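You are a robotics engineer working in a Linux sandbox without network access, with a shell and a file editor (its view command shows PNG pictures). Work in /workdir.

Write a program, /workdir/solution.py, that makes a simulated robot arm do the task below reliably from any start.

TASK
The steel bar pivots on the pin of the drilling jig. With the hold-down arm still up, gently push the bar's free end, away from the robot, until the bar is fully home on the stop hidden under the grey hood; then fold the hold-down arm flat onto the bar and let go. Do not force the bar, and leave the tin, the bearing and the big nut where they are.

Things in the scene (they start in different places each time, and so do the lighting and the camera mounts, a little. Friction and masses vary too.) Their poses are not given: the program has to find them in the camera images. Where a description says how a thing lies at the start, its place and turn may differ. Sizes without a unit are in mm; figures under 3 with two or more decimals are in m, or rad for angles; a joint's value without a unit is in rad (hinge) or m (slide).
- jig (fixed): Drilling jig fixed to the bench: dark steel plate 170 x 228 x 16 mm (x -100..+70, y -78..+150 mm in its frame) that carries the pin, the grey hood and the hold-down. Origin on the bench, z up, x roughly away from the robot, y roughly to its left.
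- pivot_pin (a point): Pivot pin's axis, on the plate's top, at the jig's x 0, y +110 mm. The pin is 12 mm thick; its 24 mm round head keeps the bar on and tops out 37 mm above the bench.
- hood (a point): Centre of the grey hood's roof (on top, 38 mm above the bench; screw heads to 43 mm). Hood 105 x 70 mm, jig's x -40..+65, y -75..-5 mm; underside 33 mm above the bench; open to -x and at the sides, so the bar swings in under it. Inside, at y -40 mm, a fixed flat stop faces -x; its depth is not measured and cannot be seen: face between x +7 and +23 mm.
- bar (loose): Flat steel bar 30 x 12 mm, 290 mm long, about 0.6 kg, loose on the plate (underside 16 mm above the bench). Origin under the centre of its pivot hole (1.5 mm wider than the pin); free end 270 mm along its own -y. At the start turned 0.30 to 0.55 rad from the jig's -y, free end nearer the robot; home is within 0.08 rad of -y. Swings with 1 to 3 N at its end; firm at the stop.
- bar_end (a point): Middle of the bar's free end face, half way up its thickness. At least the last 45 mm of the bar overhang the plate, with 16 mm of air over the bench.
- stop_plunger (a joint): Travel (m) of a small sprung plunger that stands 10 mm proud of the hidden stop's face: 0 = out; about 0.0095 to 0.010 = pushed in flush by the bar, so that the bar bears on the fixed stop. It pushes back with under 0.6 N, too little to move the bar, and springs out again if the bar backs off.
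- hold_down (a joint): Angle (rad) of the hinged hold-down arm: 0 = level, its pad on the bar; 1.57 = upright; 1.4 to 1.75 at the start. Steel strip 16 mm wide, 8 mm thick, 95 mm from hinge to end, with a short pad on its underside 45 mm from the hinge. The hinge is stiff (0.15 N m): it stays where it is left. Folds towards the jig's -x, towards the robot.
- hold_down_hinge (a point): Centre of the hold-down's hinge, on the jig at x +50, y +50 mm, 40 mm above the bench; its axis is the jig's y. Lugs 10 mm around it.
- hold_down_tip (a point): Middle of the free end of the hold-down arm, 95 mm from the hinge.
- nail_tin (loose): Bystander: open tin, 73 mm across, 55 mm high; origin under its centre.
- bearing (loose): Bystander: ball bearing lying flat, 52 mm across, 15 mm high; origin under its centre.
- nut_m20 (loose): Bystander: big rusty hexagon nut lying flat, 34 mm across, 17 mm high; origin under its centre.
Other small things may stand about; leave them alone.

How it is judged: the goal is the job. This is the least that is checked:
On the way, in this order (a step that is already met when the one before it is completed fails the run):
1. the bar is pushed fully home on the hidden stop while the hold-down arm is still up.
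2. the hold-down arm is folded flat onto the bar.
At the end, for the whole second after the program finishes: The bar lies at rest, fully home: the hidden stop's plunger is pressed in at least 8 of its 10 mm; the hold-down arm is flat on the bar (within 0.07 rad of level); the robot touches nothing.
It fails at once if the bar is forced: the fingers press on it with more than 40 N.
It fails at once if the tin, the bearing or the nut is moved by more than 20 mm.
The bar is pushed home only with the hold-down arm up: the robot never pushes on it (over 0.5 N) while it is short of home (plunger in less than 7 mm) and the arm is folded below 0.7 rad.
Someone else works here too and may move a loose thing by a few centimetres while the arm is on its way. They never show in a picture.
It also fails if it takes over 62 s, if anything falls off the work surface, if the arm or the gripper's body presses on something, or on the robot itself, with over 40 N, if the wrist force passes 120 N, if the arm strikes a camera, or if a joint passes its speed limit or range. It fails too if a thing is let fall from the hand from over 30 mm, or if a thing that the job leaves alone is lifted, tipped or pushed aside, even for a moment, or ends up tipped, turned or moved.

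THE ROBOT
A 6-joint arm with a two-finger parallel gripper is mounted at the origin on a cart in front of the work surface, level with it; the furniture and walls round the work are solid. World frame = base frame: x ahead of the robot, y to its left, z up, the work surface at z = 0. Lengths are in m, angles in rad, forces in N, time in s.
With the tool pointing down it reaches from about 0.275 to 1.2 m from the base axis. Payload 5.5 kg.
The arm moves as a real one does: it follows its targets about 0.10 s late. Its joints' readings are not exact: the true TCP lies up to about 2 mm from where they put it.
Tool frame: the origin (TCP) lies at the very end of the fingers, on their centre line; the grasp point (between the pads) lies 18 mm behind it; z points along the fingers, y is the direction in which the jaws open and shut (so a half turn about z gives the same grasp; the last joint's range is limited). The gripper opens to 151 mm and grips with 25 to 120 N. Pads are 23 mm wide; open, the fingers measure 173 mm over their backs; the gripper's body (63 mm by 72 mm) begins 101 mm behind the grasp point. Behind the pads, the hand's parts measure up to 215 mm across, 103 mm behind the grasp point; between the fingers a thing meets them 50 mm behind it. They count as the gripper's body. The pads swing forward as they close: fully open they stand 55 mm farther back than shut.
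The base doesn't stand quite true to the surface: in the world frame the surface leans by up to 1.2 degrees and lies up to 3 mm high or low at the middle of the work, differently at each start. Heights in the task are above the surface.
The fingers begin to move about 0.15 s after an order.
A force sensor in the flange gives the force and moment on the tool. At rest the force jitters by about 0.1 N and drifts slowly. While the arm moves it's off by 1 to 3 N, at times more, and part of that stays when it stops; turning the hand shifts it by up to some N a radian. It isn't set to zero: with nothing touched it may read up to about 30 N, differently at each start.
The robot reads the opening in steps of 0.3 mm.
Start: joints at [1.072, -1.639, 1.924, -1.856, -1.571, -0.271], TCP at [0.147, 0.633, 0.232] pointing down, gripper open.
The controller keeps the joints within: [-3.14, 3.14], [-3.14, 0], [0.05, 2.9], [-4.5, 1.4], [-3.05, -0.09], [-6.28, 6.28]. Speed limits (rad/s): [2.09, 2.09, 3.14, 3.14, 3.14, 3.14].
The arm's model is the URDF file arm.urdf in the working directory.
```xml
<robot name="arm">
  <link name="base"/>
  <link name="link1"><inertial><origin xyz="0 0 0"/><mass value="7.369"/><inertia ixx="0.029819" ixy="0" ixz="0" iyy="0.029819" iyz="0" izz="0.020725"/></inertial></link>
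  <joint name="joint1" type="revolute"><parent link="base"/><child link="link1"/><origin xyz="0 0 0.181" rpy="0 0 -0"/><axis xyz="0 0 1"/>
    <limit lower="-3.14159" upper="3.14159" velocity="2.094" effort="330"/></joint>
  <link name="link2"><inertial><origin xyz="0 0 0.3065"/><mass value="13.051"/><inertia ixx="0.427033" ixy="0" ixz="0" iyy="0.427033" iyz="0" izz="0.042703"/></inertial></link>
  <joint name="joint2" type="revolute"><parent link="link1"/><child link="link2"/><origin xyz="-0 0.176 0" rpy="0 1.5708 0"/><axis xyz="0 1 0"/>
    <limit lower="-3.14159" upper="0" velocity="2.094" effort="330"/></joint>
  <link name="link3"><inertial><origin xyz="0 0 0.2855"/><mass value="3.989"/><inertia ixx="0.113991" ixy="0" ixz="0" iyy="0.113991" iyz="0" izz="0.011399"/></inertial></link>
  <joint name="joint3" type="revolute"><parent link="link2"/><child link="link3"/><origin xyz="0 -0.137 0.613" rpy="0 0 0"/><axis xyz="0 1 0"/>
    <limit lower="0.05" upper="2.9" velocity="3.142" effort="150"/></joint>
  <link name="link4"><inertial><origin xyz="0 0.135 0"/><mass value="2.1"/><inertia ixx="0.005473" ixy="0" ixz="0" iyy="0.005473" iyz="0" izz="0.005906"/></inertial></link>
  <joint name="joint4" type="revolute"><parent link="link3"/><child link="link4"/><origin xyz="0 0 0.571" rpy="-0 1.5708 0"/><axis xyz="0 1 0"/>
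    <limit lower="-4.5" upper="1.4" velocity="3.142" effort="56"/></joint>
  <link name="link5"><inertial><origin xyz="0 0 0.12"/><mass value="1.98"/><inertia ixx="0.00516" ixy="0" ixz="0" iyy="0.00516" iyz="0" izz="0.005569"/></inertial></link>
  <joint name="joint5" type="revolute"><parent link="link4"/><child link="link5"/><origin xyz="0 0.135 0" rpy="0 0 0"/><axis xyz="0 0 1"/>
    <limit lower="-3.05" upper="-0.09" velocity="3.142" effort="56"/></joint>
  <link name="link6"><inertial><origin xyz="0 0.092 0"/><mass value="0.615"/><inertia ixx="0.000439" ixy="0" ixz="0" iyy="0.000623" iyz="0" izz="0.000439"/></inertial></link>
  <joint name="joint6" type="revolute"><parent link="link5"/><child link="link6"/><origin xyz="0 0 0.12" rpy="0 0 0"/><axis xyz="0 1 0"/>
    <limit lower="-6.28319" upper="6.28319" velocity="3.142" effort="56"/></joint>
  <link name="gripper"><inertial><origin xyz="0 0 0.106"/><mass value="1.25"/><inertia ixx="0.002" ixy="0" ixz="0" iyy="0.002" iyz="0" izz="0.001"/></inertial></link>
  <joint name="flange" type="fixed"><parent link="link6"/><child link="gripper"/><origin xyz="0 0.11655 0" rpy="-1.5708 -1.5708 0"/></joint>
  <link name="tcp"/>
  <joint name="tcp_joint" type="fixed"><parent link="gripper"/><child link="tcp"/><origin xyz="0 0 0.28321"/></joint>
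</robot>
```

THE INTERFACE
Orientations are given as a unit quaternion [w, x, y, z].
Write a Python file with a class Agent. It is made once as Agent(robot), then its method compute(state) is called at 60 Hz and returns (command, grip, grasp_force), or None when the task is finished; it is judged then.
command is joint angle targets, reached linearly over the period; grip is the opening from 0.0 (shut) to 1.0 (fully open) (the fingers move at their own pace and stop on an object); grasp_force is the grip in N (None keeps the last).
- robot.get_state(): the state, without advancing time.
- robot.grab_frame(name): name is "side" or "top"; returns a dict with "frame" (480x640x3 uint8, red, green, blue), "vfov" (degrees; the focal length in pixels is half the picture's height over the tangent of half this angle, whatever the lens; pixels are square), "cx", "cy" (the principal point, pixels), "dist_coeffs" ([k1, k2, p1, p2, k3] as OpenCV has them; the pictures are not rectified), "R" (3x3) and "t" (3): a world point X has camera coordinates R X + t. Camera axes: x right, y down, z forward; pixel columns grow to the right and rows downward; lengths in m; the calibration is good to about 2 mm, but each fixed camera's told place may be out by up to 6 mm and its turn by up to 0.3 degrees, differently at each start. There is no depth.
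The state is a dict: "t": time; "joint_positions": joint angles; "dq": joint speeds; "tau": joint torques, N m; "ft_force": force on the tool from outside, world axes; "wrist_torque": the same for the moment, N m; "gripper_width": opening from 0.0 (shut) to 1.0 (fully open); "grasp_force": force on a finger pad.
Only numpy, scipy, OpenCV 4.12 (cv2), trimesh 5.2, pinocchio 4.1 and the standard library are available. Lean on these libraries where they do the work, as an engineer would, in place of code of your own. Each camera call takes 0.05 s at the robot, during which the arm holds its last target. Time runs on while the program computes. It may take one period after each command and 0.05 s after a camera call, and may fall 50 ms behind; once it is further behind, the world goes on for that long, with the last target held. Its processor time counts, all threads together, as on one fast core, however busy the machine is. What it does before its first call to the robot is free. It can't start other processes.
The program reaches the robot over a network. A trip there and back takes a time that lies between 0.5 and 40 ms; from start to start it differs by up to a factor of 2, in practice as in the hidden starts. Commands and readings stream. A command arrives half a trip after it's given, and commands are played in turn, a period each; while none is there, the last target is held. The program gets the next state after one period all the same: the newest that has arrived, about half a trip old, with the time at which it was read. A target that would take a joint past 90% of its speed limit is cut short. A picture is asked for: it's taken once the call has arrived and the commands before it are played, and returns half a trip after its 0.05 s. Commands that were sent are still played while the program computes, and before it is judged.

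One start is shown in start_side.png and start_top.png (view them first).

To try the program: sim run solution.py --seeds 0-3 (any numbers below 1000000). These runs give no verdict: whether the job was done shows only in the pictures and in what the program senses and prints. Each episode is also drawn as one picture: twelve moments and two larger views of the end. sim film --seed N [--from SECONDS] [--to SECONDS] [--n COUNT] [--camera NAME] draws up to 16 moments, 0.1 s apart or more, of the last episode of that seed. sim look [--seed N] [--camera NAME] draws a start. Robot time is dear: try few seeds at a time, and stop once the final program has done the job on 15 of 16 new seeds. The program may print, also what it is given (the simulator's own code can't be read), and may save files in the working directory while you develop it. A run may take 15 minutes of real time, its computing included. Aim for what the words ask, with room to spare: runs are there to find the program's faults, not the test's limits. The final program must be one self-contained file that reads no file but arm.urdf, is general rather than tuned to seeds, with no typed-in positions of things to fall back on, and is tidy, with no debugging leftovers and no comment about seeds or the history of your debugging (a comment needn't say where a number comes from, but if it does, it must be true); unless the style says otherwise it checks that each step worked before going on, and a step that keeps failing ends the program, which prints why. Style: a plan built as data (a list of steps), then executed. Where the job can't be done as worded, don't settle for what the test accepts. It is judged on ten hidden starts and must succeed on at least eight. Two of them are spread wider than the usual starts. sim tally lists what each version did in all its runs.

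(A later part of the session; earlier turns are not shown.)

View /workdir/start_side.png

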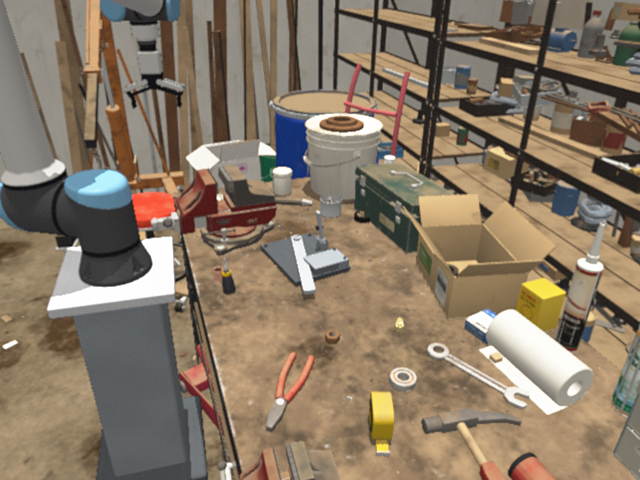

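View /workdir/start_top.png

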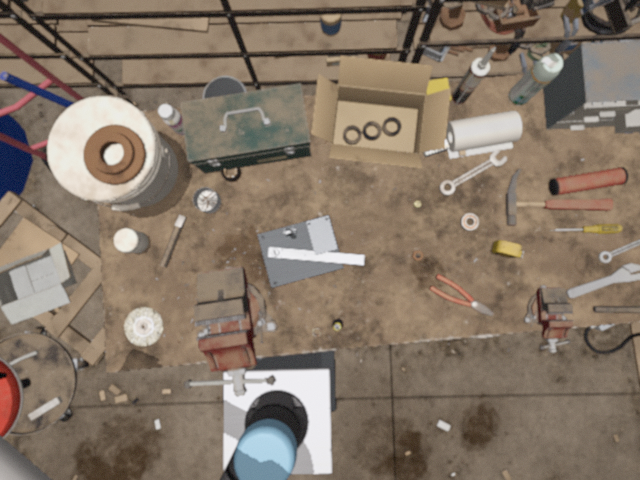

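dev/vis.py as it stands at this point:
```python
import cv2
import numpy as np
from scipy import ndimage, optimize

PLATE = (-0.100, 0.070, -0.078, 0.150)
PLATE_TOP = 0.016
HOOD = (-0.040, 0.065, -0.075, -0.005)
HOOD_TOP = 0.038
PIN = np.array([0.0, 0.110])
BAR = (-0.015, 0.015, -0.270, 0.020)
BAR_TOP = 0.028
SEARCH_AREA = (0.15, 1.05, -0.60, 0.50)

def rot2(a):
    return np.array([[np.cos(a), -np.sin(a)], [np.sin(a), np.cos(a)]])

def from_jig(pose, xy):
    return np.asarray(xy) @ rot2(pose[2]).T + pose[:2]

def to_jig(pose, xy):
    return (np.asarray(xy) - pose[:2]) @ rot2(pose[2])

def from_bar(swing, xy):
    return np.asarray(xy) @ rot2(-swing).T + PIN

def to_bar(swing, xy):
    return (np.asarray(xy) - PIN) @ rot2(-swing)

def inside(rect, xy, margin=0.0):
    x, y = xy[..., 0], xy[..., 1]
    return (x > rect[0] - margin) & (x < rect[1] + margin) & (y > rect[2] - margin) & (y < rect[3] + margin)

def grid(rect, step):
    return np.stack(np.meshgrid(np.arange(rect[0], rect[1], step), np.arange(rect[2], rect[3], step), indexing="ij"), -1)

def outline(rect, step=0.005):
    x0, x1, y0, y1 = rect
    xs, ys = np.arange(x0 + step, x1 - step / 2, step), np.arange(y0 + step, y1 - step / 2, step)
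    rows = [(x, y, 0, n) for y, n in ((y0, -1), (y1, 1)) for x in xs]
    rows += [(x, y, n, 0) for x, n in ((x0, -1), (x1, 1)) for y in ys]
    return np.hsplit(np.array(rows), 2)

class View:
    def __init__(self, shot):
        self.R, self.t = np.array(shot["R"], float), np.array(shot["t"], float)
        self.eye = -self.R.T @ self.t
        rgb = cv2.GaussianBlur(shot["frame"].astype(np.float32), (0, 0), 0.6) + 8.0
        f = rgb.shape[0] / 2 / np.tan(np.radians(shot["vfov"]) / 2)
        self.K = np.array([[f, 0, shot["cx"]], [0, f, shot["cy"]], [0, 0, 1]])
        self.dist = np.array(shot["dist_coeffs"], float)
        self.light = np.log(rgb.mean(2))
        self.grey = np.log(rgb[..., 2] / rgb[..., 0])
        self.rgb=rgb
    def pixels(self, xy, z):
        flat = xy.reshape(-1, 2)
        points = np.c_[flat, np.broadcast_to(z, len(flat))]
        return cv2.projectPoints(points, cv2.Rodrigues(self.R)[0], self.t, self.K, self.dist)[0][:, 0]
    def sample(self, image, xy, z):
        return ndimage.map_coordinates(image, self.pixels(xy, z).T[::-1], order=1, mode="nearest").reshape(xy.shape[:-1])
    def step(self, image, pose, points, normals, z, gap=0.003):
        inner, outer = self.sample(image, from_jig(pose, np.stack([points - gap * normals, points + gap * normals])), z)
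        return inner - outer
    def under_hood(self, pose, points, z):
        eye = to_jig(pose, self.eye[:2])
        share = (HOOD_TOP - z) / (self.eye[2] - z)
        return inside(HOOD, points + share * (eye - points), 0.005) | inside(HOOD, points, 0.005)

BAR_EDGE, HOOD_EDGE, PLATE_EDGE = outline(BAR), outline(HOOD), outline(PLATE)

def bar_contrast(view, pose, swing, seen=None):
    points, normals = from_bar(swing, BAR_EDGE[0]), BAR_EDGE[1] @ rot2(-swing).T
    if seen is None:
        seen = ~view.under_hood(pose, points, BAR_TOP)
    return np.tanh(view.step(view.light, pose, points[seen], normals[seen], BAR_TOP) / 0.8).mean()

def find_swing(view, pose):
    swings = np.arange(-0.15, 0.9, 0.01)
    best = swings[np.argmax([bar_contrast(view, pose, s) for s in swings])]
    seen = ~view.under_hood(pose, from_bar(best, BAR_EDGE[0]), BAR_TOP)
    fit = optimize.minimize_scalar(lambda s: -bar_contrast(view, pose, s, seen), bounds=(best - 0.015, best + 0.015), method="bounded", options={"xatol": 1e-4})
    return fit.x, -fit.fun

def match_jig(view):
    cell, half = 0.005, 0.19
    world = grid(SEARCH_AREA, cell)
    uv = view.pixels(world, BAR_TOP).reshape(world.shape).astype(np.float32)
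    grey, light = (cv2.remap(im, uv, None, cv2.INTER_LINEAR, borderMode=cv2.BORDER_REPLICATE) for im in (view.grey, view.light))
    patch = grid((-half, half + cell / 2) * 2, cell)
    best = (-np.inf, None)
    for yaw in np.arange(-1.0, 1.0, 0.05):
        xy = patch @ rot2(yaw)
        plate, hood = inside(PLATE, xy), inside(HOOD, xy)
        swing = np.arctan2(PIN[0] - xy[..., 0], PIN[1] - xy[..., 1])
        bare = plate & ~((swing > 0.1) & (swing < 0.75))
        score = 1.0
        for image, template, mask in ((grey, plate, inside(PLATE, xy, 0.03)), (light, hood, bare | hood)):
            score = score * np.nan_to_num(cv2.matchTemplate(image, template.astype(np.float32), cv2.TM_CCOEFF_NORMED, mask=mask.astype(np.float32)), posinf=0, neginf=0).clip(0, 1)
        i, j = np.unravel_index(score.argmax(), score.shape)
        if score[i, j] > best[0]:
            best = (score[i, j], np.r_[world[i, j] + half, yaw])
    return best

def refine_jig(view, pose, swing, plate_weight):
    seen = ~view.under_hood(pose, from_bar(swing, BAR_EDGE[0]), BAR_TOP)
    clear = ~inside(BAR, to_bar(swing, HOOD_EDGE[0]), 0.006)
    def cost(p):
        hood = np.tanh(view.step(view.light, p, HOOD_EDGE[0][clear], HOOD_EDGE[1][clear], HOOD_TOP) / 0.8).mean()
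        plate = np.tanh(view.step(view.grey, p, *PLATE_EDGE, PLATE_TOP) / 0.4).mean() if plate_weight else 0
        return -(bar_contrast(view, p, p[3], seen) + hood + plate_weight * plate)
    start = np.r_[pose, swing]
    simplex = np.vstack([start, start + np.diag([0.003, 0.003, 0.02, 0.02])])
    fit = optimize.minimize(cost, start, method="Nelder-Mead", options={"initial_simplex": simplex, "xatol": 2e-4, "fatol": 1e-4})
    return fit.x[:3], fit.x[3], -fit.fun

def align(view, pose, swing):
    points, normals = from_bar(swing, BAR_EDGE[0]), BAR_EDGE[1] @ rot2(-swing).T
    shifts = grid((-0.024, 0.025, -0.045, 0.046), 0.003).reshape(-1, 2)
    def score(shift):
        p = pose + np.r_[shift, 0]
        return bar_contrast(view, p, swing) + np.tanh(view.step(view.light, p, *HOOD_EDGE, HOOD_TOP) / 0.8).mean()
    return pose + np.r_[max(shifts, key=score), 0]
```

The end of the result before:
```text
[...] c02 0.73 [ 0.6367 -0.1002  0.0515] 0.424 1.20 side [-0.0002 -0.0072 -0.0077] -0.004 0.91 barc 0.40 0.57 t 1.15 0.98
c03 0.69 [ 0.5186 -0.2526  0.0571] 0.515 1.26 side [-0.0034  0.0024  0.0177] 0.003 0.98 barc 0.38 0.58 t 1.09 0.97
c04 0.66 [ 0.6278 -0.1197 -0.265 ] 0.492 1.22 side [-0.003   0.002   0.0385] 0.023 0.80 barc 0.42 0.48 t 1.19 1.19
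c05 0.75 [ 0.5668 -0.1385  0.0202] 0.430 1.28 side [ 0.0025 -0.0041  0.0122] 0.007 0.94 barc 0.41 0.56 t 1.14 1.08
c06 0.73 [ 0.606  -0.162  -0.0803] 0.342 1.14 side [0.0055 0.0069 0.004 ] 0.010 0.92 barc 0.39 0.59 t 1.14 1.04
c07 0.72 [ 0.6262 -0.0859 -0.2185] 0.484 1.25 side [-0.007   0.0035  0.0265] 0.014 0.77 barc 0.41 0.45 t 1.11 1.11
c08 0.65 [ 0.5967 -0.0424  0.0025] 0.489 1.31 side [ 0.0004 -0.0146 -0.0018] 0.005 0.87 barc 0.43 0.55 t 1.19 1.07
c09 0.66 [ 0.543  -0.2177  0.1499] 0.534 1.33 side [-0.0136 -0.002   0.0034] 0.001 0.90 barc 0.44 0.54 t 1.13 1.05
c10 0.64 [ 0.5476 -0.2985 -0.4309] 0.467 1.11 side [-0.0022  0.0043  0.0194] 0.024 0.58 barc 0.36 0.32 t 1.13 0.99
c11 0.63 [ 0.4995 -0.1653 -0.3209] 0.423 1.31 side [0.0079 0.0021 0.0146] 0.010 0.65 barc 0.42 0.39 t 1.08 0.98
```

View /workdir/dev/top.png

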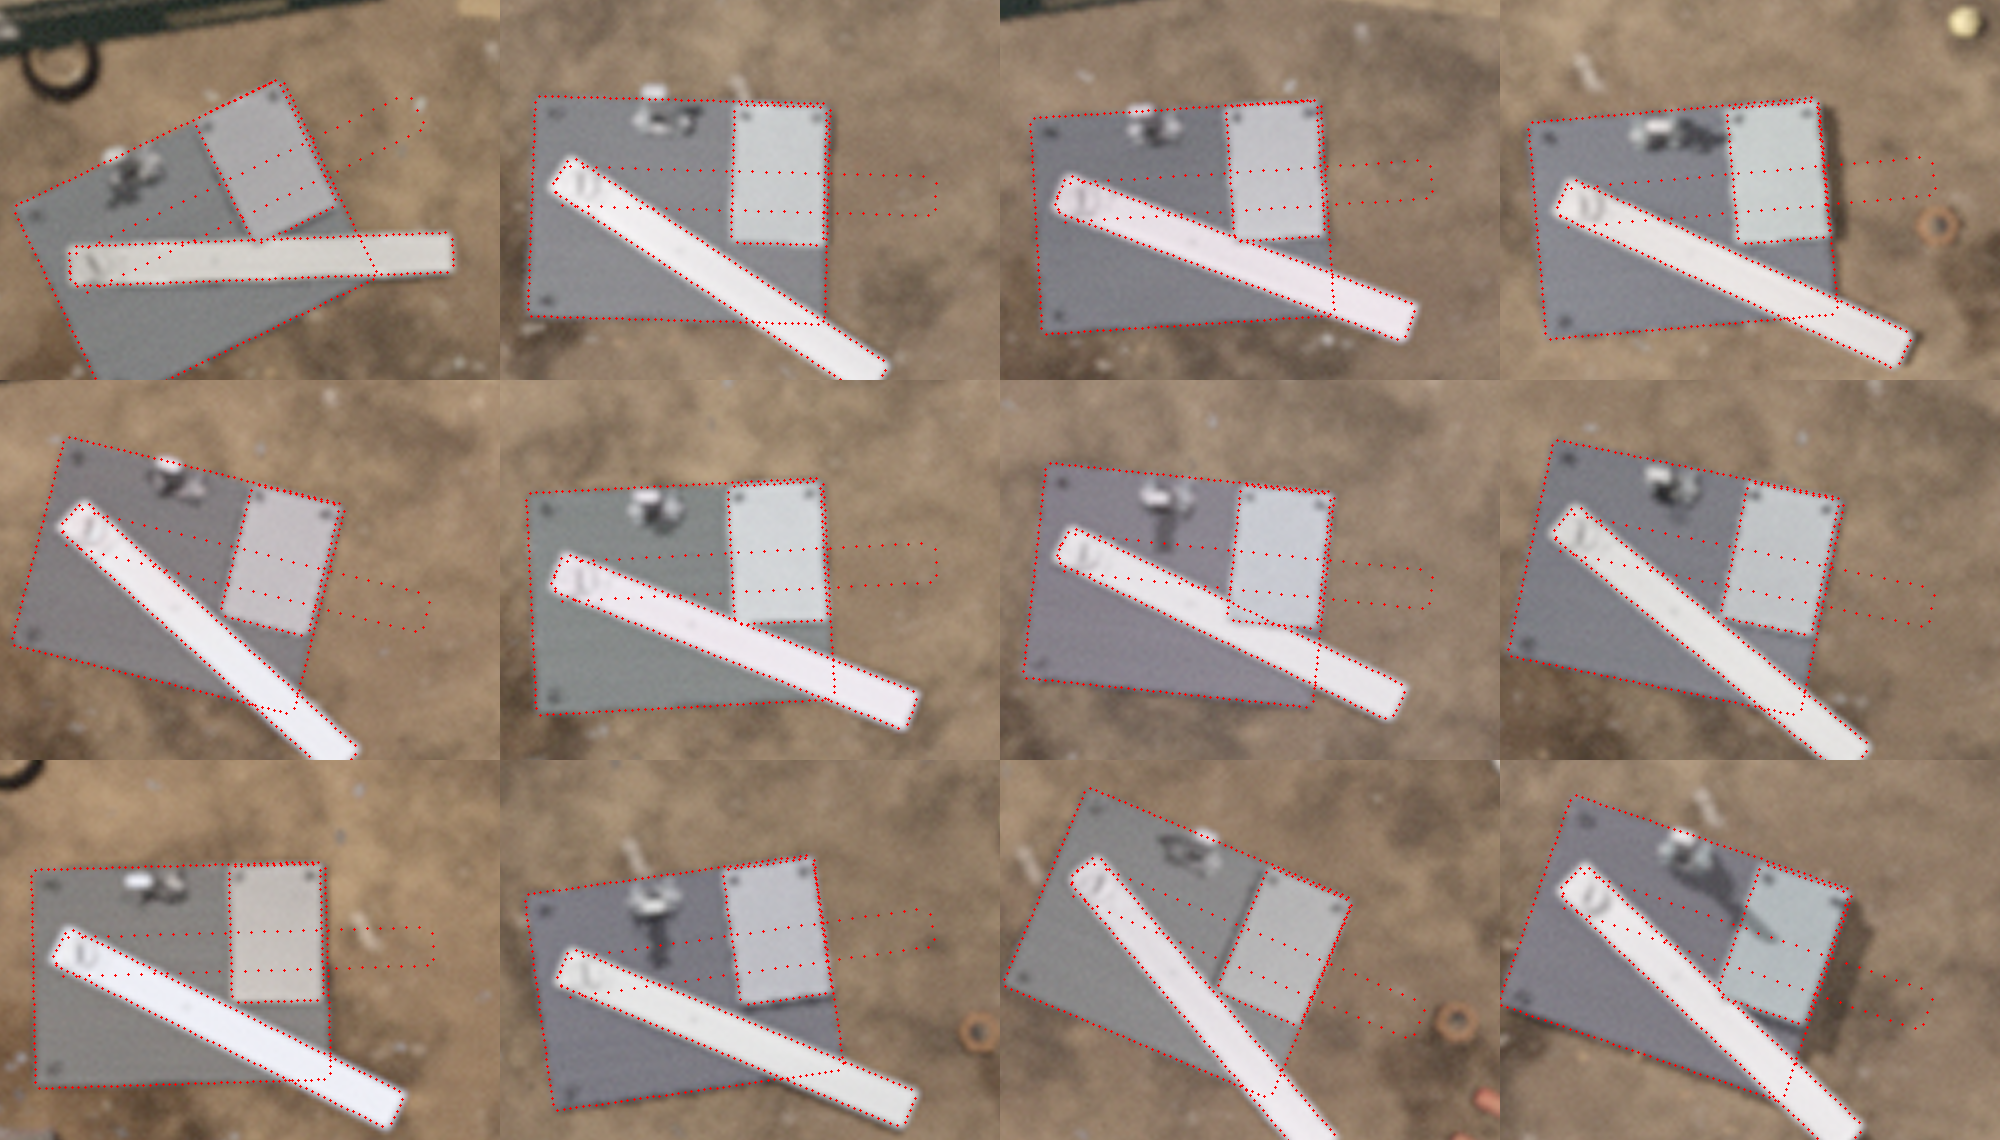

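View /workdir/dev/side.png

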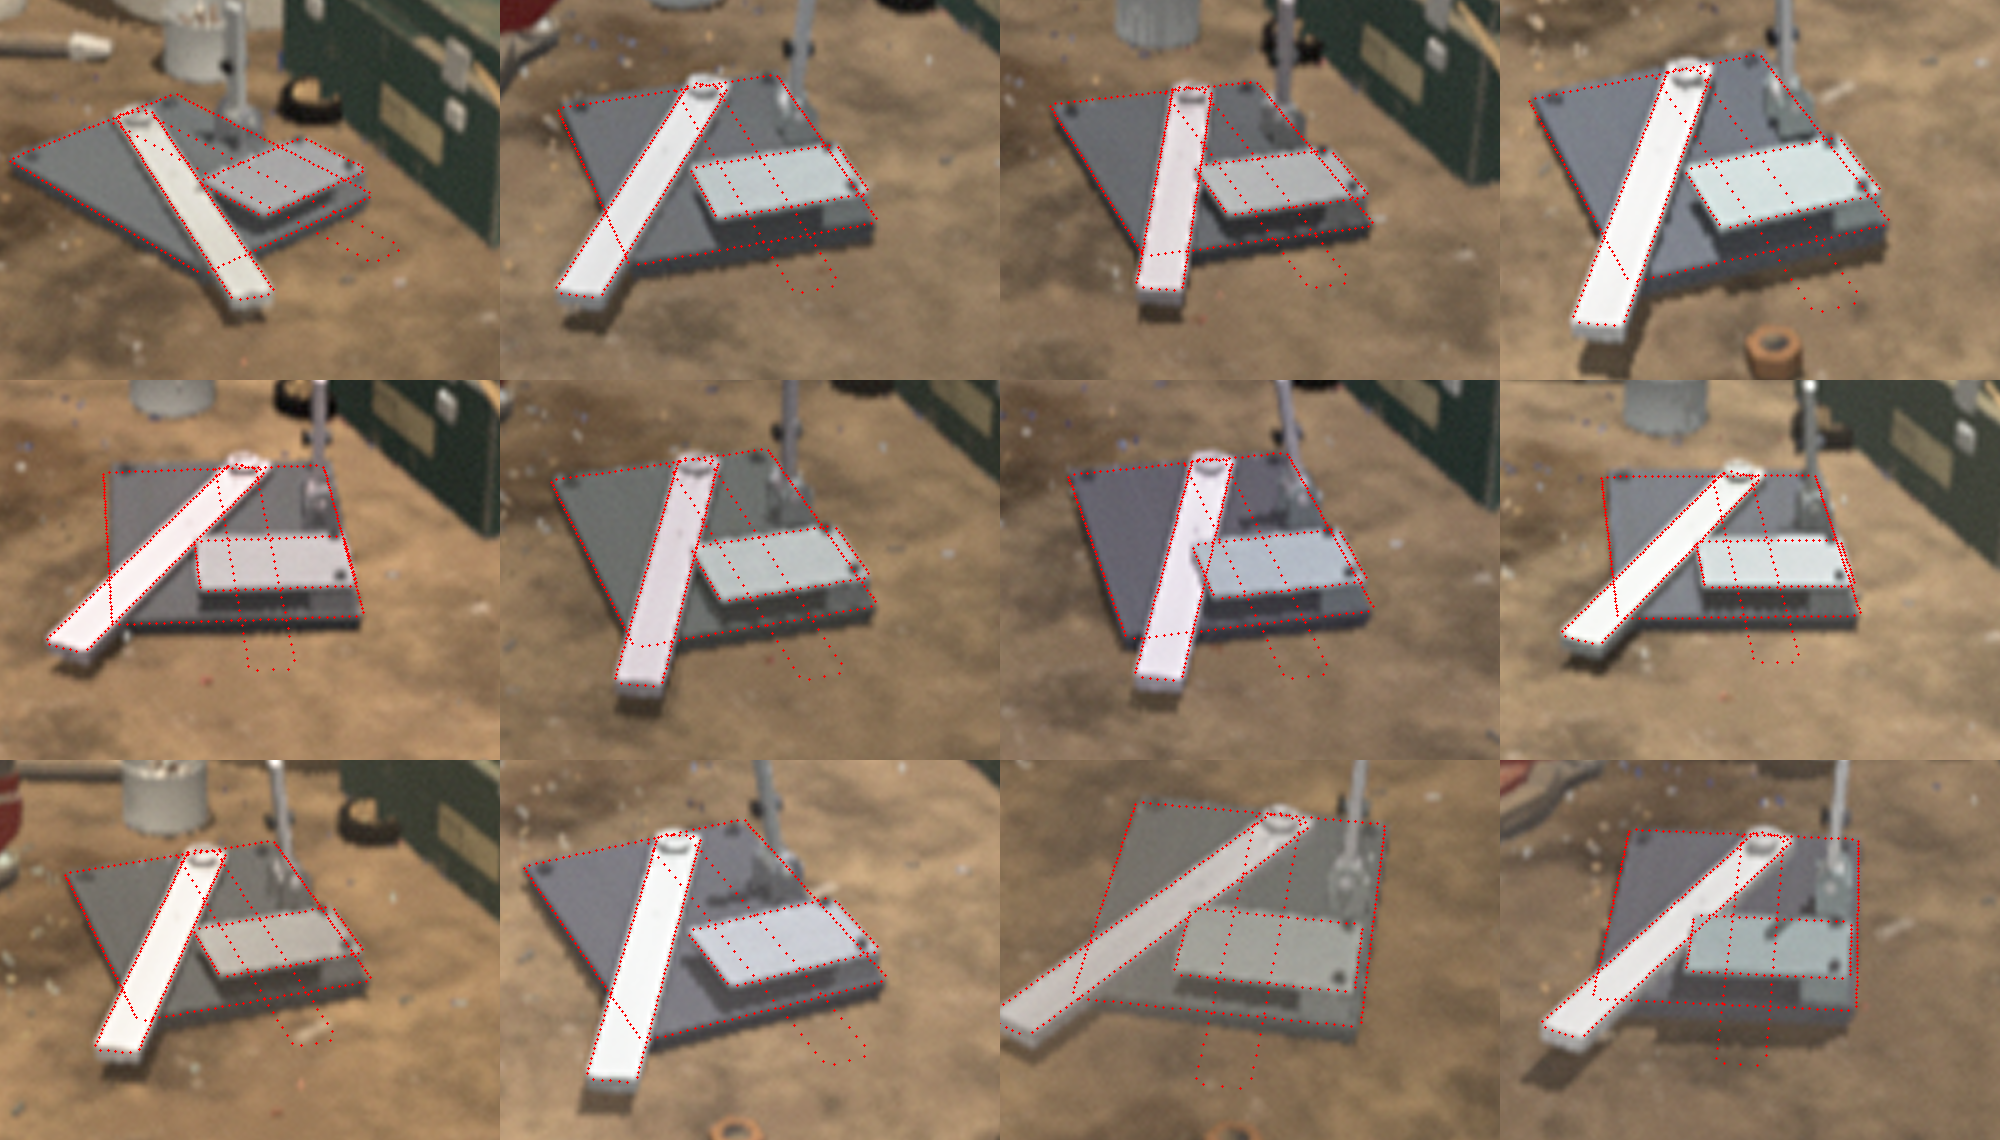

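```bash
cd /workdir; cat > solution.py <<'E'
"""Swing the steel bar home on the drilling jig, then fold the hold-down onto it.

The cameras give the jig's place and the bar's angle, a touch on the hood gives the
height, and the wrist force tells when the bar and the hold-down have arrived.
Units are m, rad, N and s. A jig pose is (x, y, yaw) in the world. The bar's "swing"
is its angle from the jig's -y, positive with the free end towards the robot.
"""
from collections import deque
from typing import Callable, NamedTuple

import cv2
import numpy as np
import pinocchio as pin
from scipy import ndimage, optimize

# The jig in its own frame. Rectangles are (x min, x max, y min, y max).
PLATE, PLATE_TOP = (-0.100, 0.070, -0.078, 0.150), 0.016
HOOD, HOOD_TOP = (-0.040, 0.065, -0.075, -0.005), 0.038
PIVOT = np.array([0.0, 0.110])
BAR, BAR_TOP = (-0.015, 0.015, -0.270, 0.020), 0.028  # about the pivot
HOME_SWING = 0.08
HINGE = np.array([0.050, 0.050, 0.040])
STRIP_HALF_THICKNESS = 0.004
STRIP_MAX_ANGLE = 1.75

# The robot.
PERIOD = 1 / 60
FINGER_HALF_WIDTH = 0.0115
GRIP_FORCE = 25.0
SEARCH_AREA = (0.15, 1.05, -0.60, 0.50)

# The motions. Heights are those of the fingertips above the bench.
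TRAVEL_HEIGHT = 0.36
CLEAR_HEIGHT = 0.17  # over the upright hold-down
HOVER_HEIGHT = 0.08
PUSH_HEIGHT = 0.020
PUSH_RADIUS = 0.240
FOLD_RADIUS = 0.072
PLACE_MARGIN = 0.016  # allowance for the cameras' and the arm's errors
SWEEP_SPEED = 0.030
CREEP_SPEED = 0.006
TOUCH_FORCE = 6.0
SEAT_FORCE = 10.0


class StepFailed(Exception):
    """A step's check did not hold."""


def require(condition, reason):
    if not condition:
        raise StepFailed(reason)


# ---------------------------------------------------------------- geometry

def rot2(angle):
    return np.array([[np.cos(angle), -np.sin(angle)], [np.sin(angle), np.cos(angle)]])


def from_jig(pose, xy):
    return np.asarray(xy) @ rot2(pose[2]).T + pose[:2]


def to_jig(pose, xy):
    return (np.asarray(xy) - pose[:2]) @ rot2(pose[2])


def from_bar(swing, xy):
    return np.asarray(xy) @ rot2(swing) + PIVOT


def to_bar(swing, xy):
    return (np.asarray(xy) - PIVOT) @ rot2(-swing)


def inside(rect, xy, margin=0.0):
    low, high = np.array(rect[::2]) - margin, np.array(rect[1::2]) + margin
    return ((xy > low) & (xy < high)).all(-1)


def grid(rect, step):
    axes = np.arange(rect[0], rect[1], step), np.arange(rect[2], rect[3], step)
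    return np.stack(np.meshgrid(*axes, indexing="ij"), -1)


def edge_pairs(rect, step=0.005, gap=0.003):
    """Points just inside [0] and just outside [1] a rectangle's edges."""
    x0, x1, y0, y1 = rect
    xs, ys = np.arange(x0 + step, x1 - step / 2, step), np.arange(y0 + step, y1 - step / 2, step)
    rows = [(x, y, 0, out) for y, out in ((y0, -gap), (y1, gap)) for x in xs]
    rows += [(x, y, out, 0) for x, out in ((x0, -gap), (x1, gap)) for y in ys]
    points, outward = np.hsplit(np.array(rows), 2)
    return np.stack([points - outward, points + outward])


PLATE_EDGES, HOOD_EDGES, BAR_EDGES = edge_pairs(PLATE), edge_pairs(HOOD), edge_pairs(BAR)


# ---------------------------------------------------------------- vision

class View:
    """A calibrated picture, as maps of lightness and of greyness (the bench is brown)."""

    def __init__(self, shot):
        rgb = cv2.GaussianBlur(shot["frame"].astype(np.float32), (0, 0), 0.6) + 8.0
        self.light = np.log(rgb.mean(2))
        self.grey = 2 * np.log(rgb[..., 2] / rgb[..., 0])
        focal = rgb.shape[0] / 2 / np.tan(np.radians(shot["vfov"]) / 2)
        rotation, shift = np.array(shot["R"], float), np.array(shot["t"], float)
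        matrix = np.array([[focal, 0, shot["cx"]], [0, focal, shot["cy"]], [0, 0, 1]])
        self.camera = cv2.Rodrigues(rotation)[0], shift, matrix, np.array(shot["dist_coeffs"], float)
        self.eye = -rotation.T @ shift

    def pixels(self, xy, z):
        points = np.insert(xy.reshape(-1, 2), 2, z, axis=1)
        return cv2.projectPoints(points, *self.camera)[0].reshape(xy.shape)

    def sample(self, image, xy, z):
        columns, rows = np.moveaxis(self.pixels(xy, z), -1, 0)
        return ndimage.map_coordinates(image, [rows, columns], order=1, mode="nearest")

    def contrast(self, image, pose, pairs, z):
        """How clearly the image steps down across edges given in the jig's frame, -1 to 1."""
        inner, outer = self.sample(image, from_jig(pose, pairs), z)
        return np.tanh((inner - outer) / 0.8).mean()

    def bar_edges(self, pose, swing):
        """Those edges of the bar that the hood neither covers nor hides from this camera."""
        points = from_bar(swing, BAR_EDGES.mean(0))
        share = (HOOD_TOP - BAR_TOP) / (self.eye[2] - BAR_TOP)
        at_roof = points + share * (to_jig(pose, self.eye[:2]) - points)
        return BAR_EDGES[:, ~(inside(HOOD, points, 0.005) | inside(HOOD, at_roof, 0.005))]

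    def bar_contrast(self, pose, swing, edges):
        return self.contrast(self.light, pose, from_bar(swing, edges), BAR_TOP)


def match_jig(view):
    """Rough jig pose and its score: a grey plate that carries a light hood."""
    cell, half = 0.005, 0.19
    bench = grid(SEARCH_AREA, cell)
    grey, light = (view.sample(image, bench, BAR_TOP) for image in (view.grey, view.light))
    patch = grid((-half, half + cell / 2) * 2, cell)
    matches = []
    for yaw in np.arange(-1.0, 1.0, 0.05):
        xy = patch @ rot2(yaw)
        plate, hood = inside(PLATE, xy), inside(HOOD, xy)
        swing = np.arctan2(PIVOT[0] - xy[..., 0], PIVOT[1] - xy[..., 1])
        never_bar = hood | (plate & ((swing < 0.1) | (swing > 0.75)))
        score = 1.0
        for image, shape, mask in ((grey, plate, inside(PLATE, xy, 0.03)), (light, hood, never_bar)):
            match = cv2.matchTemplate(image, np.float32(shape), cv2.TM_CCOEFF_NORMED, mask=np.float32(mask))
            score = score * np.nan_to_num(match, posinf=0, neginf=0).clip(0, 1)
        best = np.unravel_index(score.argmax(), score.shape)
        matches.append((np.r_[bench[best] + half, yaw], score[best]))
    return max(matches, key=lambda match: match[1])


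def find_swing(view, pose):
    """The bar's swing and the contrast of its edges."""
    rough = max(np.arange(-0.15, 0.9, 0.02), key=lambda s: view.bar_contrast(pose, s, view.bar_edges(pose, s)))
    edges = view.bar_edges(pose, rough)
    fit = optimize.minimize_scalar(lambda s: -view.bar_contrast(pose, s, edges), method="bounded",
                                   bounds=(rough - 0.02, rough + 0.02), options={"xatol": 1e-4})
    return fit.x, -fit.fun


def climb(score, start, steps):
    """The parameters near start that give the highest score."""
    options = {"initial_simplex": np.vstack([start, start + np.diag(steps)]), "xatol": 2e-4}
    return optimize.minimize(lambda p: -score(p), start, method="Nelder-Mead", options=options).x


def refine_jig(view, pose):
    """Jig pose and swing, fitted to the edges of plate, hood and bar as seen from above."""
    swing, _ = find_swing(view, pose)
    bar = view.bar_edges(pose, swing)
    hood = HOOD_EDGES[:, ~inside(BAR, to_bar(swing, HOOD_EDGES[1]), 0.006)]

    def score(p):
        return (view.contrast(view.grey, p, PLATE_EDGES, PLATE_TOP)
                + view.contrast(view.light, p, hood, HOOD_TOP) + view.bar_contrast(p, p[3], bar))

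    fit = climb(score, np.r_[pose, swing], [0.003, 0.003, 0.02, 0.02])
    return fit[:3], fit[3]


def align_jig(view, pose, swing):
    """The jig pose, shifted to absorb another camera's calibration error."""
    bar = view.bar_edges(pose, swing)

    def score(shift):
        p = pose + np.r_[shift, 0]
        return view.contrast(view.light, p, HOOD_EDGES, HOOD_TOP) + view.bar_contrast(p, swing, bar)

    rough = max(grid((-0.030, 0.031, -0.054, 0.055), 0.006).reshape(-1, 2), key=score)
    return pose + np.r_[climb(score, rough, [0.003, 0.003]), 0]


# ---------------------------------------------------------------- motion

class Arm:
    """Moves of the downward-pointing tool, as generators of joint targets."""

    def __init__(self):
        self.model = pin.buildModelFromUrdf("arm.urdf")
        self.data = self.model.createData()
        self.frame = self.model.getFrameId("tcp")
        self.forces = deque(maxlen=12)
        self.state = self.joints = self.target = self.yaw = None

    def update(self, state):
        self.state = state
        self.forces.append(np.array(state["ft_force"]))
        if self.joints is None:
            self.joints = np.array(state["joint_positions"], float)
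            pose = self.forward(self.joints)
            self.target, self.yaw = pose.translation, np.arctan2(pose.rotation[1, 0], pose.rotation[0, 0])

    def forward(self, joints):
        pin.framesForwardKinematics(self.model, self.data, joints)
        return self.data.oMf[self.frame].copy()

    def position(self):
        return self.forward(np.array(self.state["joint_positions"], float)).translation

    def force(self, samples):
        return np.mean(list(self.forces)[-samples:], axis=0)

    def aim(self, position, yaw):
        """Joint targets for a tool pose near the previous one."""
        goal = pin.SE3(pin.rpy.rpyToMatrix(np.pi, 0.0, yaw), np.array(position))
        joints = self.joints
        for _ in range(3):
            error = pin.log6(self.forward(joints).actInv(goal)).vector
            jacobian = pin.computeFrameJacobian(self.model, self.data, joints, self.frame, pin.LOCAL)
            joints = joints + np.linalg.solve(jacobian, error)
        require((joints > self.model.lowerPositionLimit).all() and (joints < self.model.upperPositionLimit).all()
                and (abs(joints - self.joints) < 0.8 * PERIOD * self.model.velocityLimit).all(), "out of reach")
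        self.joints, self.target, self.yaw = joints, np.array(position), yaw
        return joints

    def wait(self, duration):
        for _ in range(round(duration / PERIOD)):
            yield self.joints

    def rest_force(self):
        """Let the arm settle and return the force reading."""
        yield from self.wait(0.45)
        return self.force(self.forces.maxlen)

    def move(self, goal, speed=0.15, yaw=None):
        """A smooth straight move through free space, at a mean speed."""
        start, start_yaw = self.target, self.yaw
        turn = 0.0 if yaw is None else (yaw - start_yaw + np.pi / 2) % np.pi - np.pi / 2
        duration = max(np.linalg.norm(goal - start) / speed, abs(turn), 0.4)
        for u in np.linspace(0, 1, round(duration / PERIOD) + 1)[1:]:
            share = u ** 3 * (10 - 15 * u + 6 * u * u)
            yield self.aim(start + share * (goal - start), start_yaw + share * turn)

    def feel(self, path, speed, zero, limit):
        """Follow a polyline until the force differs from zero by limit; return whether it did."""
        path = np.vstack([self.target, path])
        lengths = np.r_[0, np.cumsum(np.linalg.norm(np.diff(path, axis=0), axis=1))]
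        for gone in np.linspace(0, lengths[-1], int(lengths[-1] / (speed * PERIOD)) + 2)[1:]:
            if np.linalg.norm(self.force(2) - zero) > limit:
                return True
            yield self.aim([np.interp(gone, lengths, axis) for axis in path.T], self.yaw)
        return False


# ---------------------------------------------------------------- the job

class Job:
    """The steps, and what they learn about the scene."""

    def __init__(self, robot, arm):
        self.robot, self.arm = robot, arm
        self.jig = self.jig_in_side_view = self.swing = None
        self.bench_height = 0.0

    def world(self, x, y, height):
        return np.r_[from_jig(self.jig, (x, y)), height + self.bench_height]

    def fingertip(self):
        """Where the fingertips are, in the jig's frame."""
        position = self.arm.position()
        return np.r_[to_jig(self.jig, position[:2]), position[2] - self.bench_height]

    def behind_bar(self, swing, gap=0.0, height=PUSH_HEIGHT):
        """The fingertips' place when they stand a gap from the robot's side of the bar."""
        reach = FINGER_HALF_WIDTH * (np.cos(swing) + abs(np.sin(swing)))
        return self.world(*from_bar(swing, (BAR[0] - reach - gap, -PUSH_RADIUS)), height)

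    def behind_strip(self, angle):
        """The fingertips' place when their lower edge bears on the back of the hold-down."""
        x, z = rot2(-angle) @ (-FOLD_RADIUS, STRIP_HALF_THICKNESS)
        return self.world(HINGE[0] + x + FINGER_HALF_WIDTH, HINGE[1], HINGE[2] + z)

    def rise(self, height, speed=0.15):
        goal = np.r_[self.arm.target[:2], height + self.bench_height]
        if goal[2] > self.arm.target[2] + 0.001:
            yield from self.arm.move(goal, speed)

    def look_at_bar(self):
        swing, contrast = find_swing(View(self.robot.grab_frame("side")), self.jig_in_side_view)
        require(contrast > 0.1, "the bar is not to be seen")
        return swing

    def find_jig(self):
        top, side = View(self.robot.grab_frame("top")), View(self.robot.grab_frame("side"))
        rough, score = match_jig(top)
        require(score > 0.3, "no jig in the top picture")
        self.jig, self.swing = refine_jig(top, rough)
        self.jig_in_side_view = align_jig(side, self.jig, self.swing)
        swing, _ = find_swing(side, self.jig_in_side_view)
        require(abs(swing - self.swing) < 0.05, "the cameras disagree about the bar")
        yield from self.arm.wait(0.1)

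    def reach_jig(self):
        yield from self.rise(TRAVEL_HEIGHT, 0.2)
        goal = self.world(-0.010, -0.045, TRAVEL_HEIGHT)
        yield from self.arm.move(goal, 0.35, yaw=self.jig[2])
        yield from self.arm.wait(0.1)
        require(np.linalg.norm(self.arm.position() - goal) < 0.01, "the arm did not arrive")
        require(self.arm.state["gripper_width"] < 0.03, "the fingers did not shut")

    def touch_hood(self):
        above = np.r_[self.arm.target[:2], HOOD_TOP + 0.014]
        yield from self.arm.move(above, 0.2)
        zero = yield from self.arm.rest_force()
        touched = yield from self.arm.feel(above - (0, 0, 0.028), CREEP_SPEED, zero, TOUCH_FORCE)
        height = self.arm.position()[2] - HOOD_TOP
        yield from self.rise(HOVER_HEIGHT)
        require(touched and height < 0.012, "the hood's roof was not felt at its height")
        self.bench_height = height

    def get_behind_bar(self):
        yield from self.rise(HOVER_HEIGHT)
        for _ in range(3):
            yield from self.arm.move(self.behind_bar(self.swing, PLACE_MARGIN, HOVER_HEIGHT))
            zero = yield from self.arm.rest_force()
            before, self.swing = self.swing, self.look_at_bar()
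            if abs(self.swing - before) < 0.02:
                break
        blocked = yield from self.arm.feel(self.behind_bar(self.swing, PLACE_MARGIN), SWEEP_SPEED, zero, TOUCH_FORCE)
        if blocked:
            yield from self.rise(HOVER_HEIGHT)
        require(not blocked, "the fingers met something on the way down")

    def push_bar_home(self):
        zero = yield from self.arm.rest_force()
        near = HOME_SWING + PLACE_MARGIN / PUSH_RADIUS
        slow_from = min(self.swing, near)
        sweep = [self.behind_bar(s) for s in np.linspace(self.swing, slow_from, 20)]
        creep = [self.behind_bar(s) for s in np.linspace(slow_from, -near, 20)]
        stopped = ((yield from self.arm.feel(sweep, SWEEP_SPEED, zero, SEAT_FORCE))
                   or (yield from self.arm.feel(creep, CREEP_SPEED, zero, SEAT_FORCE)))
        pressing = yield from self.arm.rest_force()
        yield from self.arm.move(self.arm.target - np.r_[rot2(self.jig[2])[:, 0] * 0.008, 0])
        released = yield from self.arm.rest_force()
        yield from self.rise(HOVER_HEIGHT)
        self.swing = self.look_at_bar()
        require(stopped and np.linalg.norm(pressing - released) > TOUCH_FORCE, "no firm stop was felt")
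        require(abs(self.swing) < HOME_SWING + 0.03, "the bar stopped short of home")

    def get_behind_hold_down(self):
        yield from self.rise(CLEAR_HEIGHT)
        start = self.behind_strip(STRIP_MAX_ANGLE) + np.r_[rot2(self.jig[2])[:, 0] * PLACE_MARGIN, 0]
        yield from self.arm.move(np.r_[start[:2], self.arm.target[2]])
        zero = yield from self.arm.rest_force()
        blocked = yield from self.arm.feel(start, 2 * SWEEP_SPEED, zero, TOUCH_FORCE)
        require(not blocked, "the fingers met something on the way down")

    def fold_hold_down(self):
        zero = yield from self.arm.rest_force()
        arc = [self.behind_strip(angle) for angle in np.linspace(STRIP_MAX_ANGLE, 0.15, 30)]
        stopped = ((yield from self.arm.feel(arc, SWEEP_SPEED, zero, SEAT_FORCE))
                   or (yield from self.arm.feel(self.behind_strip(-0.12), CREEP_SPEED, zero, SEAT_FORCE)))
        angle = (self.fingertip()[2] - HINGE[2] - STRIP_HALF_THICKNESS) / FOLD_RADIUS
        print("fold angle", angle)
        yield from self.rise(CLEAR_HEIGHT)
        require(stopped and abs(angle) < 0.06, "the hold-down did not come to rest level")

    def check_result(self):
        yield from self.arm.wait(0.3)
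        require(abs(self.look_at_bar() - self.swing) < 0.02, "the bar has left the stop")


class Step(NamedTuple):
    name: str
    actions: tuple[Callable, ...]
    tries: int


PLAN = [
    Step("find the jig", (Job.find_jig,), 3),
    Step("reach over the jig", (Job.reach_jig,), 2),
    Step("measure the height on the hood", (Job.touch_hood,), 2),
    Step("push the bar home", (Job.get_behind_bar, Job.push_bar_home), 3),
    Step("fold the hold-down", (Job.get_behind_hold_down, Job.fold_hold_down), 2),
    Step("check the result", (Job.check_result,), 2),
]


def execute(plan, job):
    """Run the steps in turn, and give up at one that fails all its tries."""
    for step in plan:
        for _ in range(step.tries):
            try:
                for action in step.actions:
                    yield from action(job)
                break
            except StepFailed as reason:
                print(f"Could not {step.name}: {reason}.")
        else:
            print(f"Giving up: '{step.name}' failed {step.tries} times.")
            return
    print("Done: the bar is home and the hold-down lies flat on it.")


class Agent:
    def __init__(self, robot):
        self.arm = Arm()
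        self.commands = execute(PLAN, Job(robot, self.arm))

    def compute(self, state):
        self.arm.update(state)
        joints = next(self.commands, None)
        return None if joints is None else (joints, 0.0, GRIP_FORCE)
E
cat > dev/logger.py <<'E'

import pickle
class _Rob:
    def __init__(s,r): s.r=r; s.shots=[]
    def grab_frame(s,n):
        f=s.r.grab_frame(n); s.shots.append((n,s.t,f)); return f
_A=Agent; _marks=[]
def _wrap(a):
    def g(job):
        _marks.append((a.__name__,job.arm.state['t'])); _wrap.job=job
        yield from a(job)
        print('  %.1f %s swing %.3f bench %.4f tip %s'%(job.arm.state['t'],a.__name__,job.swing,job.bench_height,job.fingertip().round(4)))
    return g
PLAN=[s._replace(actions=tuple(_wrap(a) for a in s.actions)) for s in PLAN]
class Agent(_A):
    def __init__(s,r):
        s.r=_Rob(r); super().__init__(s.r); s.log=[]
    def compute(s,st):
        s.r.t=st['t']
        o=super().compute(st)
        s.log.append(np.r_[st['t'],s.arm.position(),s.arm.target,st['ft_force'],st['gripper_width']])
        if o is None:
            s.r.grab_frame('side'); s.r.grab_frame('top')
            key=int(abs(s.r.shots[0][2]['t'][0])*1e7)%100000
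            j=_wrap.job
            print('key',key,'jig',j.jig.round(3),'side',(j.jig_in_side_view-j.jig).round(4))
            pickle.dump(dict(log=np.array(s.log),marks=_marks,shots=s.r.shots,jig=j.jig,side=j.jig_in_side_view,bench=j.bench_height),open(f'/workdir/dev/data/r{key}.pkl','wb'))
        return o
E
cat solution.py dev/logger.py > dev/logged.py; time sim run dev/logged.py --seeds 0
```

```text
seed 0: stopped at 9.27 s: the arm or the gripper's body pressed on something with over 40 N (arm upper on vice_big_c1) (9.27 s, 0.42 s of it while the program computed)
  peaks (forces smoothed over 0.04 s; joint_speed as a share of its limit): {'wrist_N': 22.91, 'joint_speed': 0.75}
  printed:
      0.6 find_jig swing 0.552 bench 0.0000 tip [-0.4136  0.7585  0.232 ]
    Could not reach over the jig: out of reach.
      4.0 reach_jig swing 0.552 bench 0.0000 tip [-0.0101 -0.0448  0.3598]
      8.5 touch_hood swing 0.552 bench 0.0021 tip [-0.0097 -0.0452  0.0714]
seed 0 drawn, picture: /workdir/pics/film_13_0.png
1 run

real	0m57.872s
user	0m0.067s
sys	0m0.030s
```

View /workdir/pics/film_13_0.png

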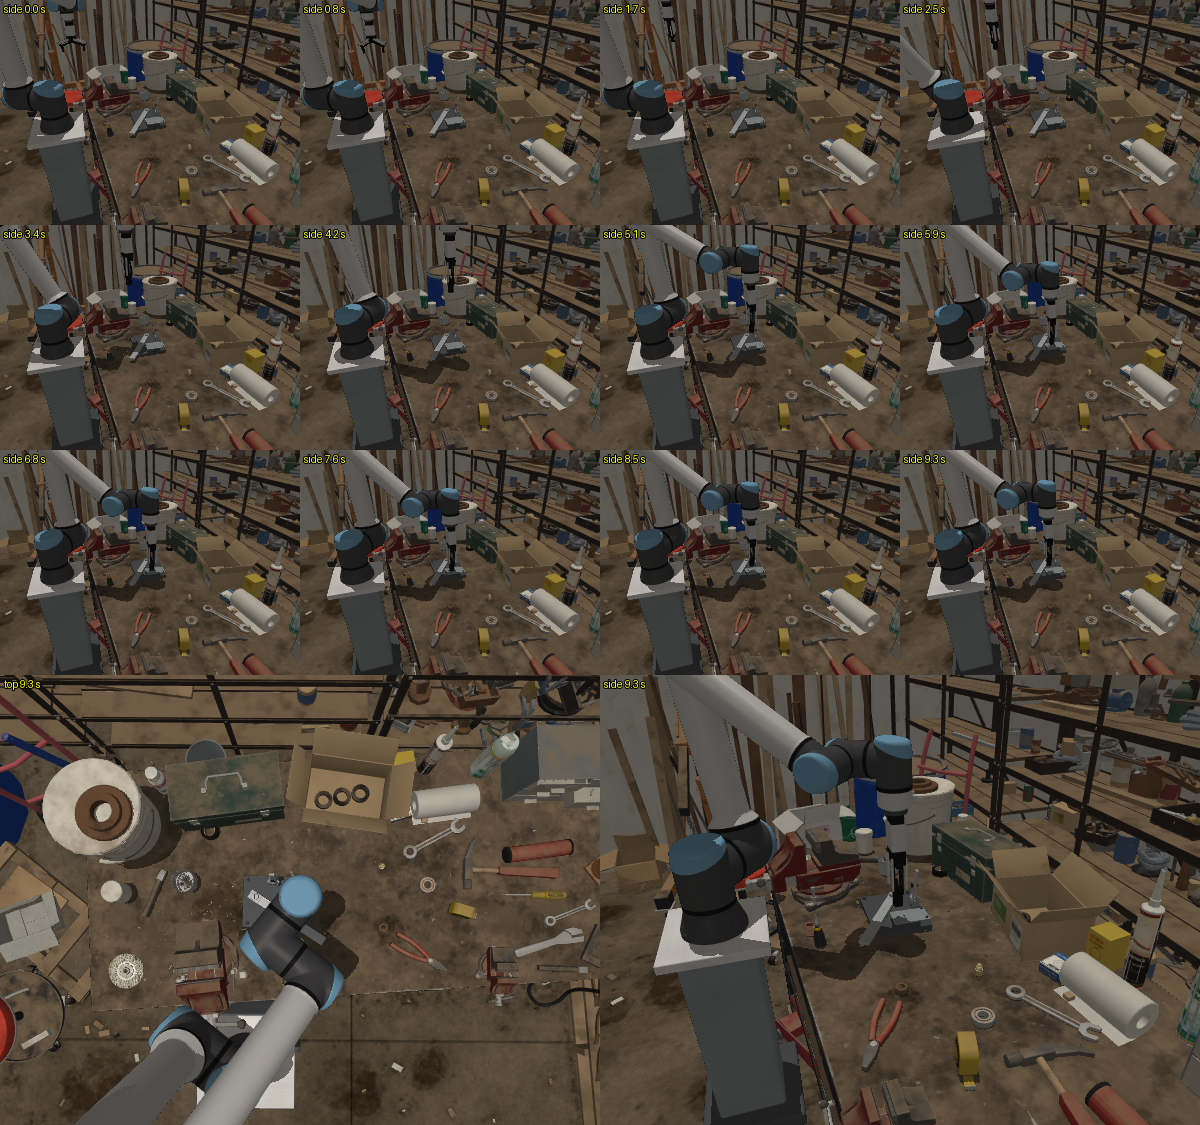

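```bash
cd /workdir; cat > dev/t2.py <<'E'
import sys; sys.path.insert(0,'/workdir')
from solution import *
import pickle,glob
np.set_printoptions(precision=3,suppress=True)
def q1(p): return np.arctan2(p[1],p[0])-np.arcsin(0.174/np.hypot(p[0],p[1]))
j=Job(None,None); j.jig=np.array([0.5416,-0.1353,-0.0246])
a=j.world(-.01,-.045,.08); b=j.behind_bar(.552,PLACE_MARGIN,.08); T=np.linalg.norm(a-b)/.15
for t in (0,.4,.5,.6,.67,.77,T):
    u=t/T; p=a+(b-a)*u**3*(10-15*u+6*u*u); print(t,p,q1(p))
ims=[];ss=[]
for f in sorted(glob.glob('dev/data/c*.pkl')):
    d=pickle.load(open(f,'rb')); v=View(d['top'][0]); p,_=match_jig(v); j.jig,sw=refine_jig(v,p)
    print(f, j.jig, 'q1 start %.2f home %.2f hood %.2f fold %.2f'%(q1(j.behind_bar(sw,.016)),q1(j.behind_bar(0)),q1(j.world(-.01,-.045,0)),q1(j.behind_strip(0))))
    g=grid((0,.5,-.1,.35),.001)[::-1,::-1]
    im=cv2.remap(d['top'][0]['frame'][...,::-1],v.pixels(g.copy(),.15).astype(np.float32),None,cv2.INTER_CUBIC)
    for k in range(0,500,100): cv2.line(im,(0,k),(450,k),(0,255,0)); cv2.line(im,(k+50,0),(k+50,500),(0,255,0))
    ims.append(im)
    ss.append(cv2.resize(d['side'][0]['frame'][130:280,130:310,::-1],(600,500),interpolation=cv2.INTER_CUBIC))
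cv2.imwrite('dev/top.png',np.vstack([np.hstack(ims[:4]),np.hstack(ss[:3])]))
E
python3 dev/t2.py; sim film --seed 0 --from 8.8 --to 9.3 --n 4 --camera top
```

View /workdir/dev/top.png

```text
0 [ 0.53 -0.18  0.08] -0.6430027566371057
0.4 [ 0.486 -0.186  0.08 ] -0.7063815924645053
0.5 [ 0.459 -0.19   0.08 ] -0.748929943644908
0.6 [ 0.432 -0.193  0.08 ] -0.7973356296354892
0.67 [ 0.414 -0.196  0.08 ] -0.8311252430036278
0.77 [ 0.393 -0.198  0.08 ] -0.8731003767436056
1.0512321644674487 [ 0.374 -0.201  0.08 ] -0.9149602048014243
dev/data/c00_10618.pkl [0.643 0.008 0.434] q1 start -0.54 home -0.43 hood -0.33 fold -0.21
dev/data/c01_40957.pkl [ 0.542 -0.135 -0.025] q1 start -0.91 home -0.78 hood -0.64 fold -0.49
dev/data/c02_94398.pkl [ 0.637 -0.1    0.051] q1 start -0.70 home -0.63 hood -0.50 fold -0.36
dev/data/c03_94502.pkl [ 0.519 -0.253  0.057] q1 start -1.11 home -0.94 hood -0.83 fold -0.71
dev/data/c04_81241.pkl [ 0.628 -0.12  -0.266] q1 start -0.70 home -0.68 hood -0.54 fold -0.39
dev/data/c05_74414.pkl [ 0.567 -0.138  0.02 ] q1 start -0.86 home -0.75 hood -0.62 fold -0.47
dev/data/c06_74213.pkl [ 0.606 -0.162 -0.08 ] q1 start -0.82 home -0.75 hood -0.62 fold -0.47
dev/data/c07_29601.pkl [ 0.626 -0.086 -0.218] q1 start -0.65 home -0.64 hood -0.49 fold -0.34
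dev/data/c08_19502.pkl [ 0.597 -0.042  0.002] q1 start -0.66 home -0.59 hood -0.45 fold -0.29
dev/data/c09_35906.pkl [ 0.543 -0.218  0.15 ] q1 start -1.03 home -0.85 hood -0.75 fold -0.63
dev/data/c10_17668.pkl [ 0.548 -0.299 -0.431] q1 start -1.05 home -1.00 hood -0.86 fold -0.71
dev/data/c11_86558.pkl [ 0.499 -0.165 -0.321] q1 start -1.00 home -0.92 hood -0.75 fold -0.57
picture: /workdir/pics/part_0_0.png
```

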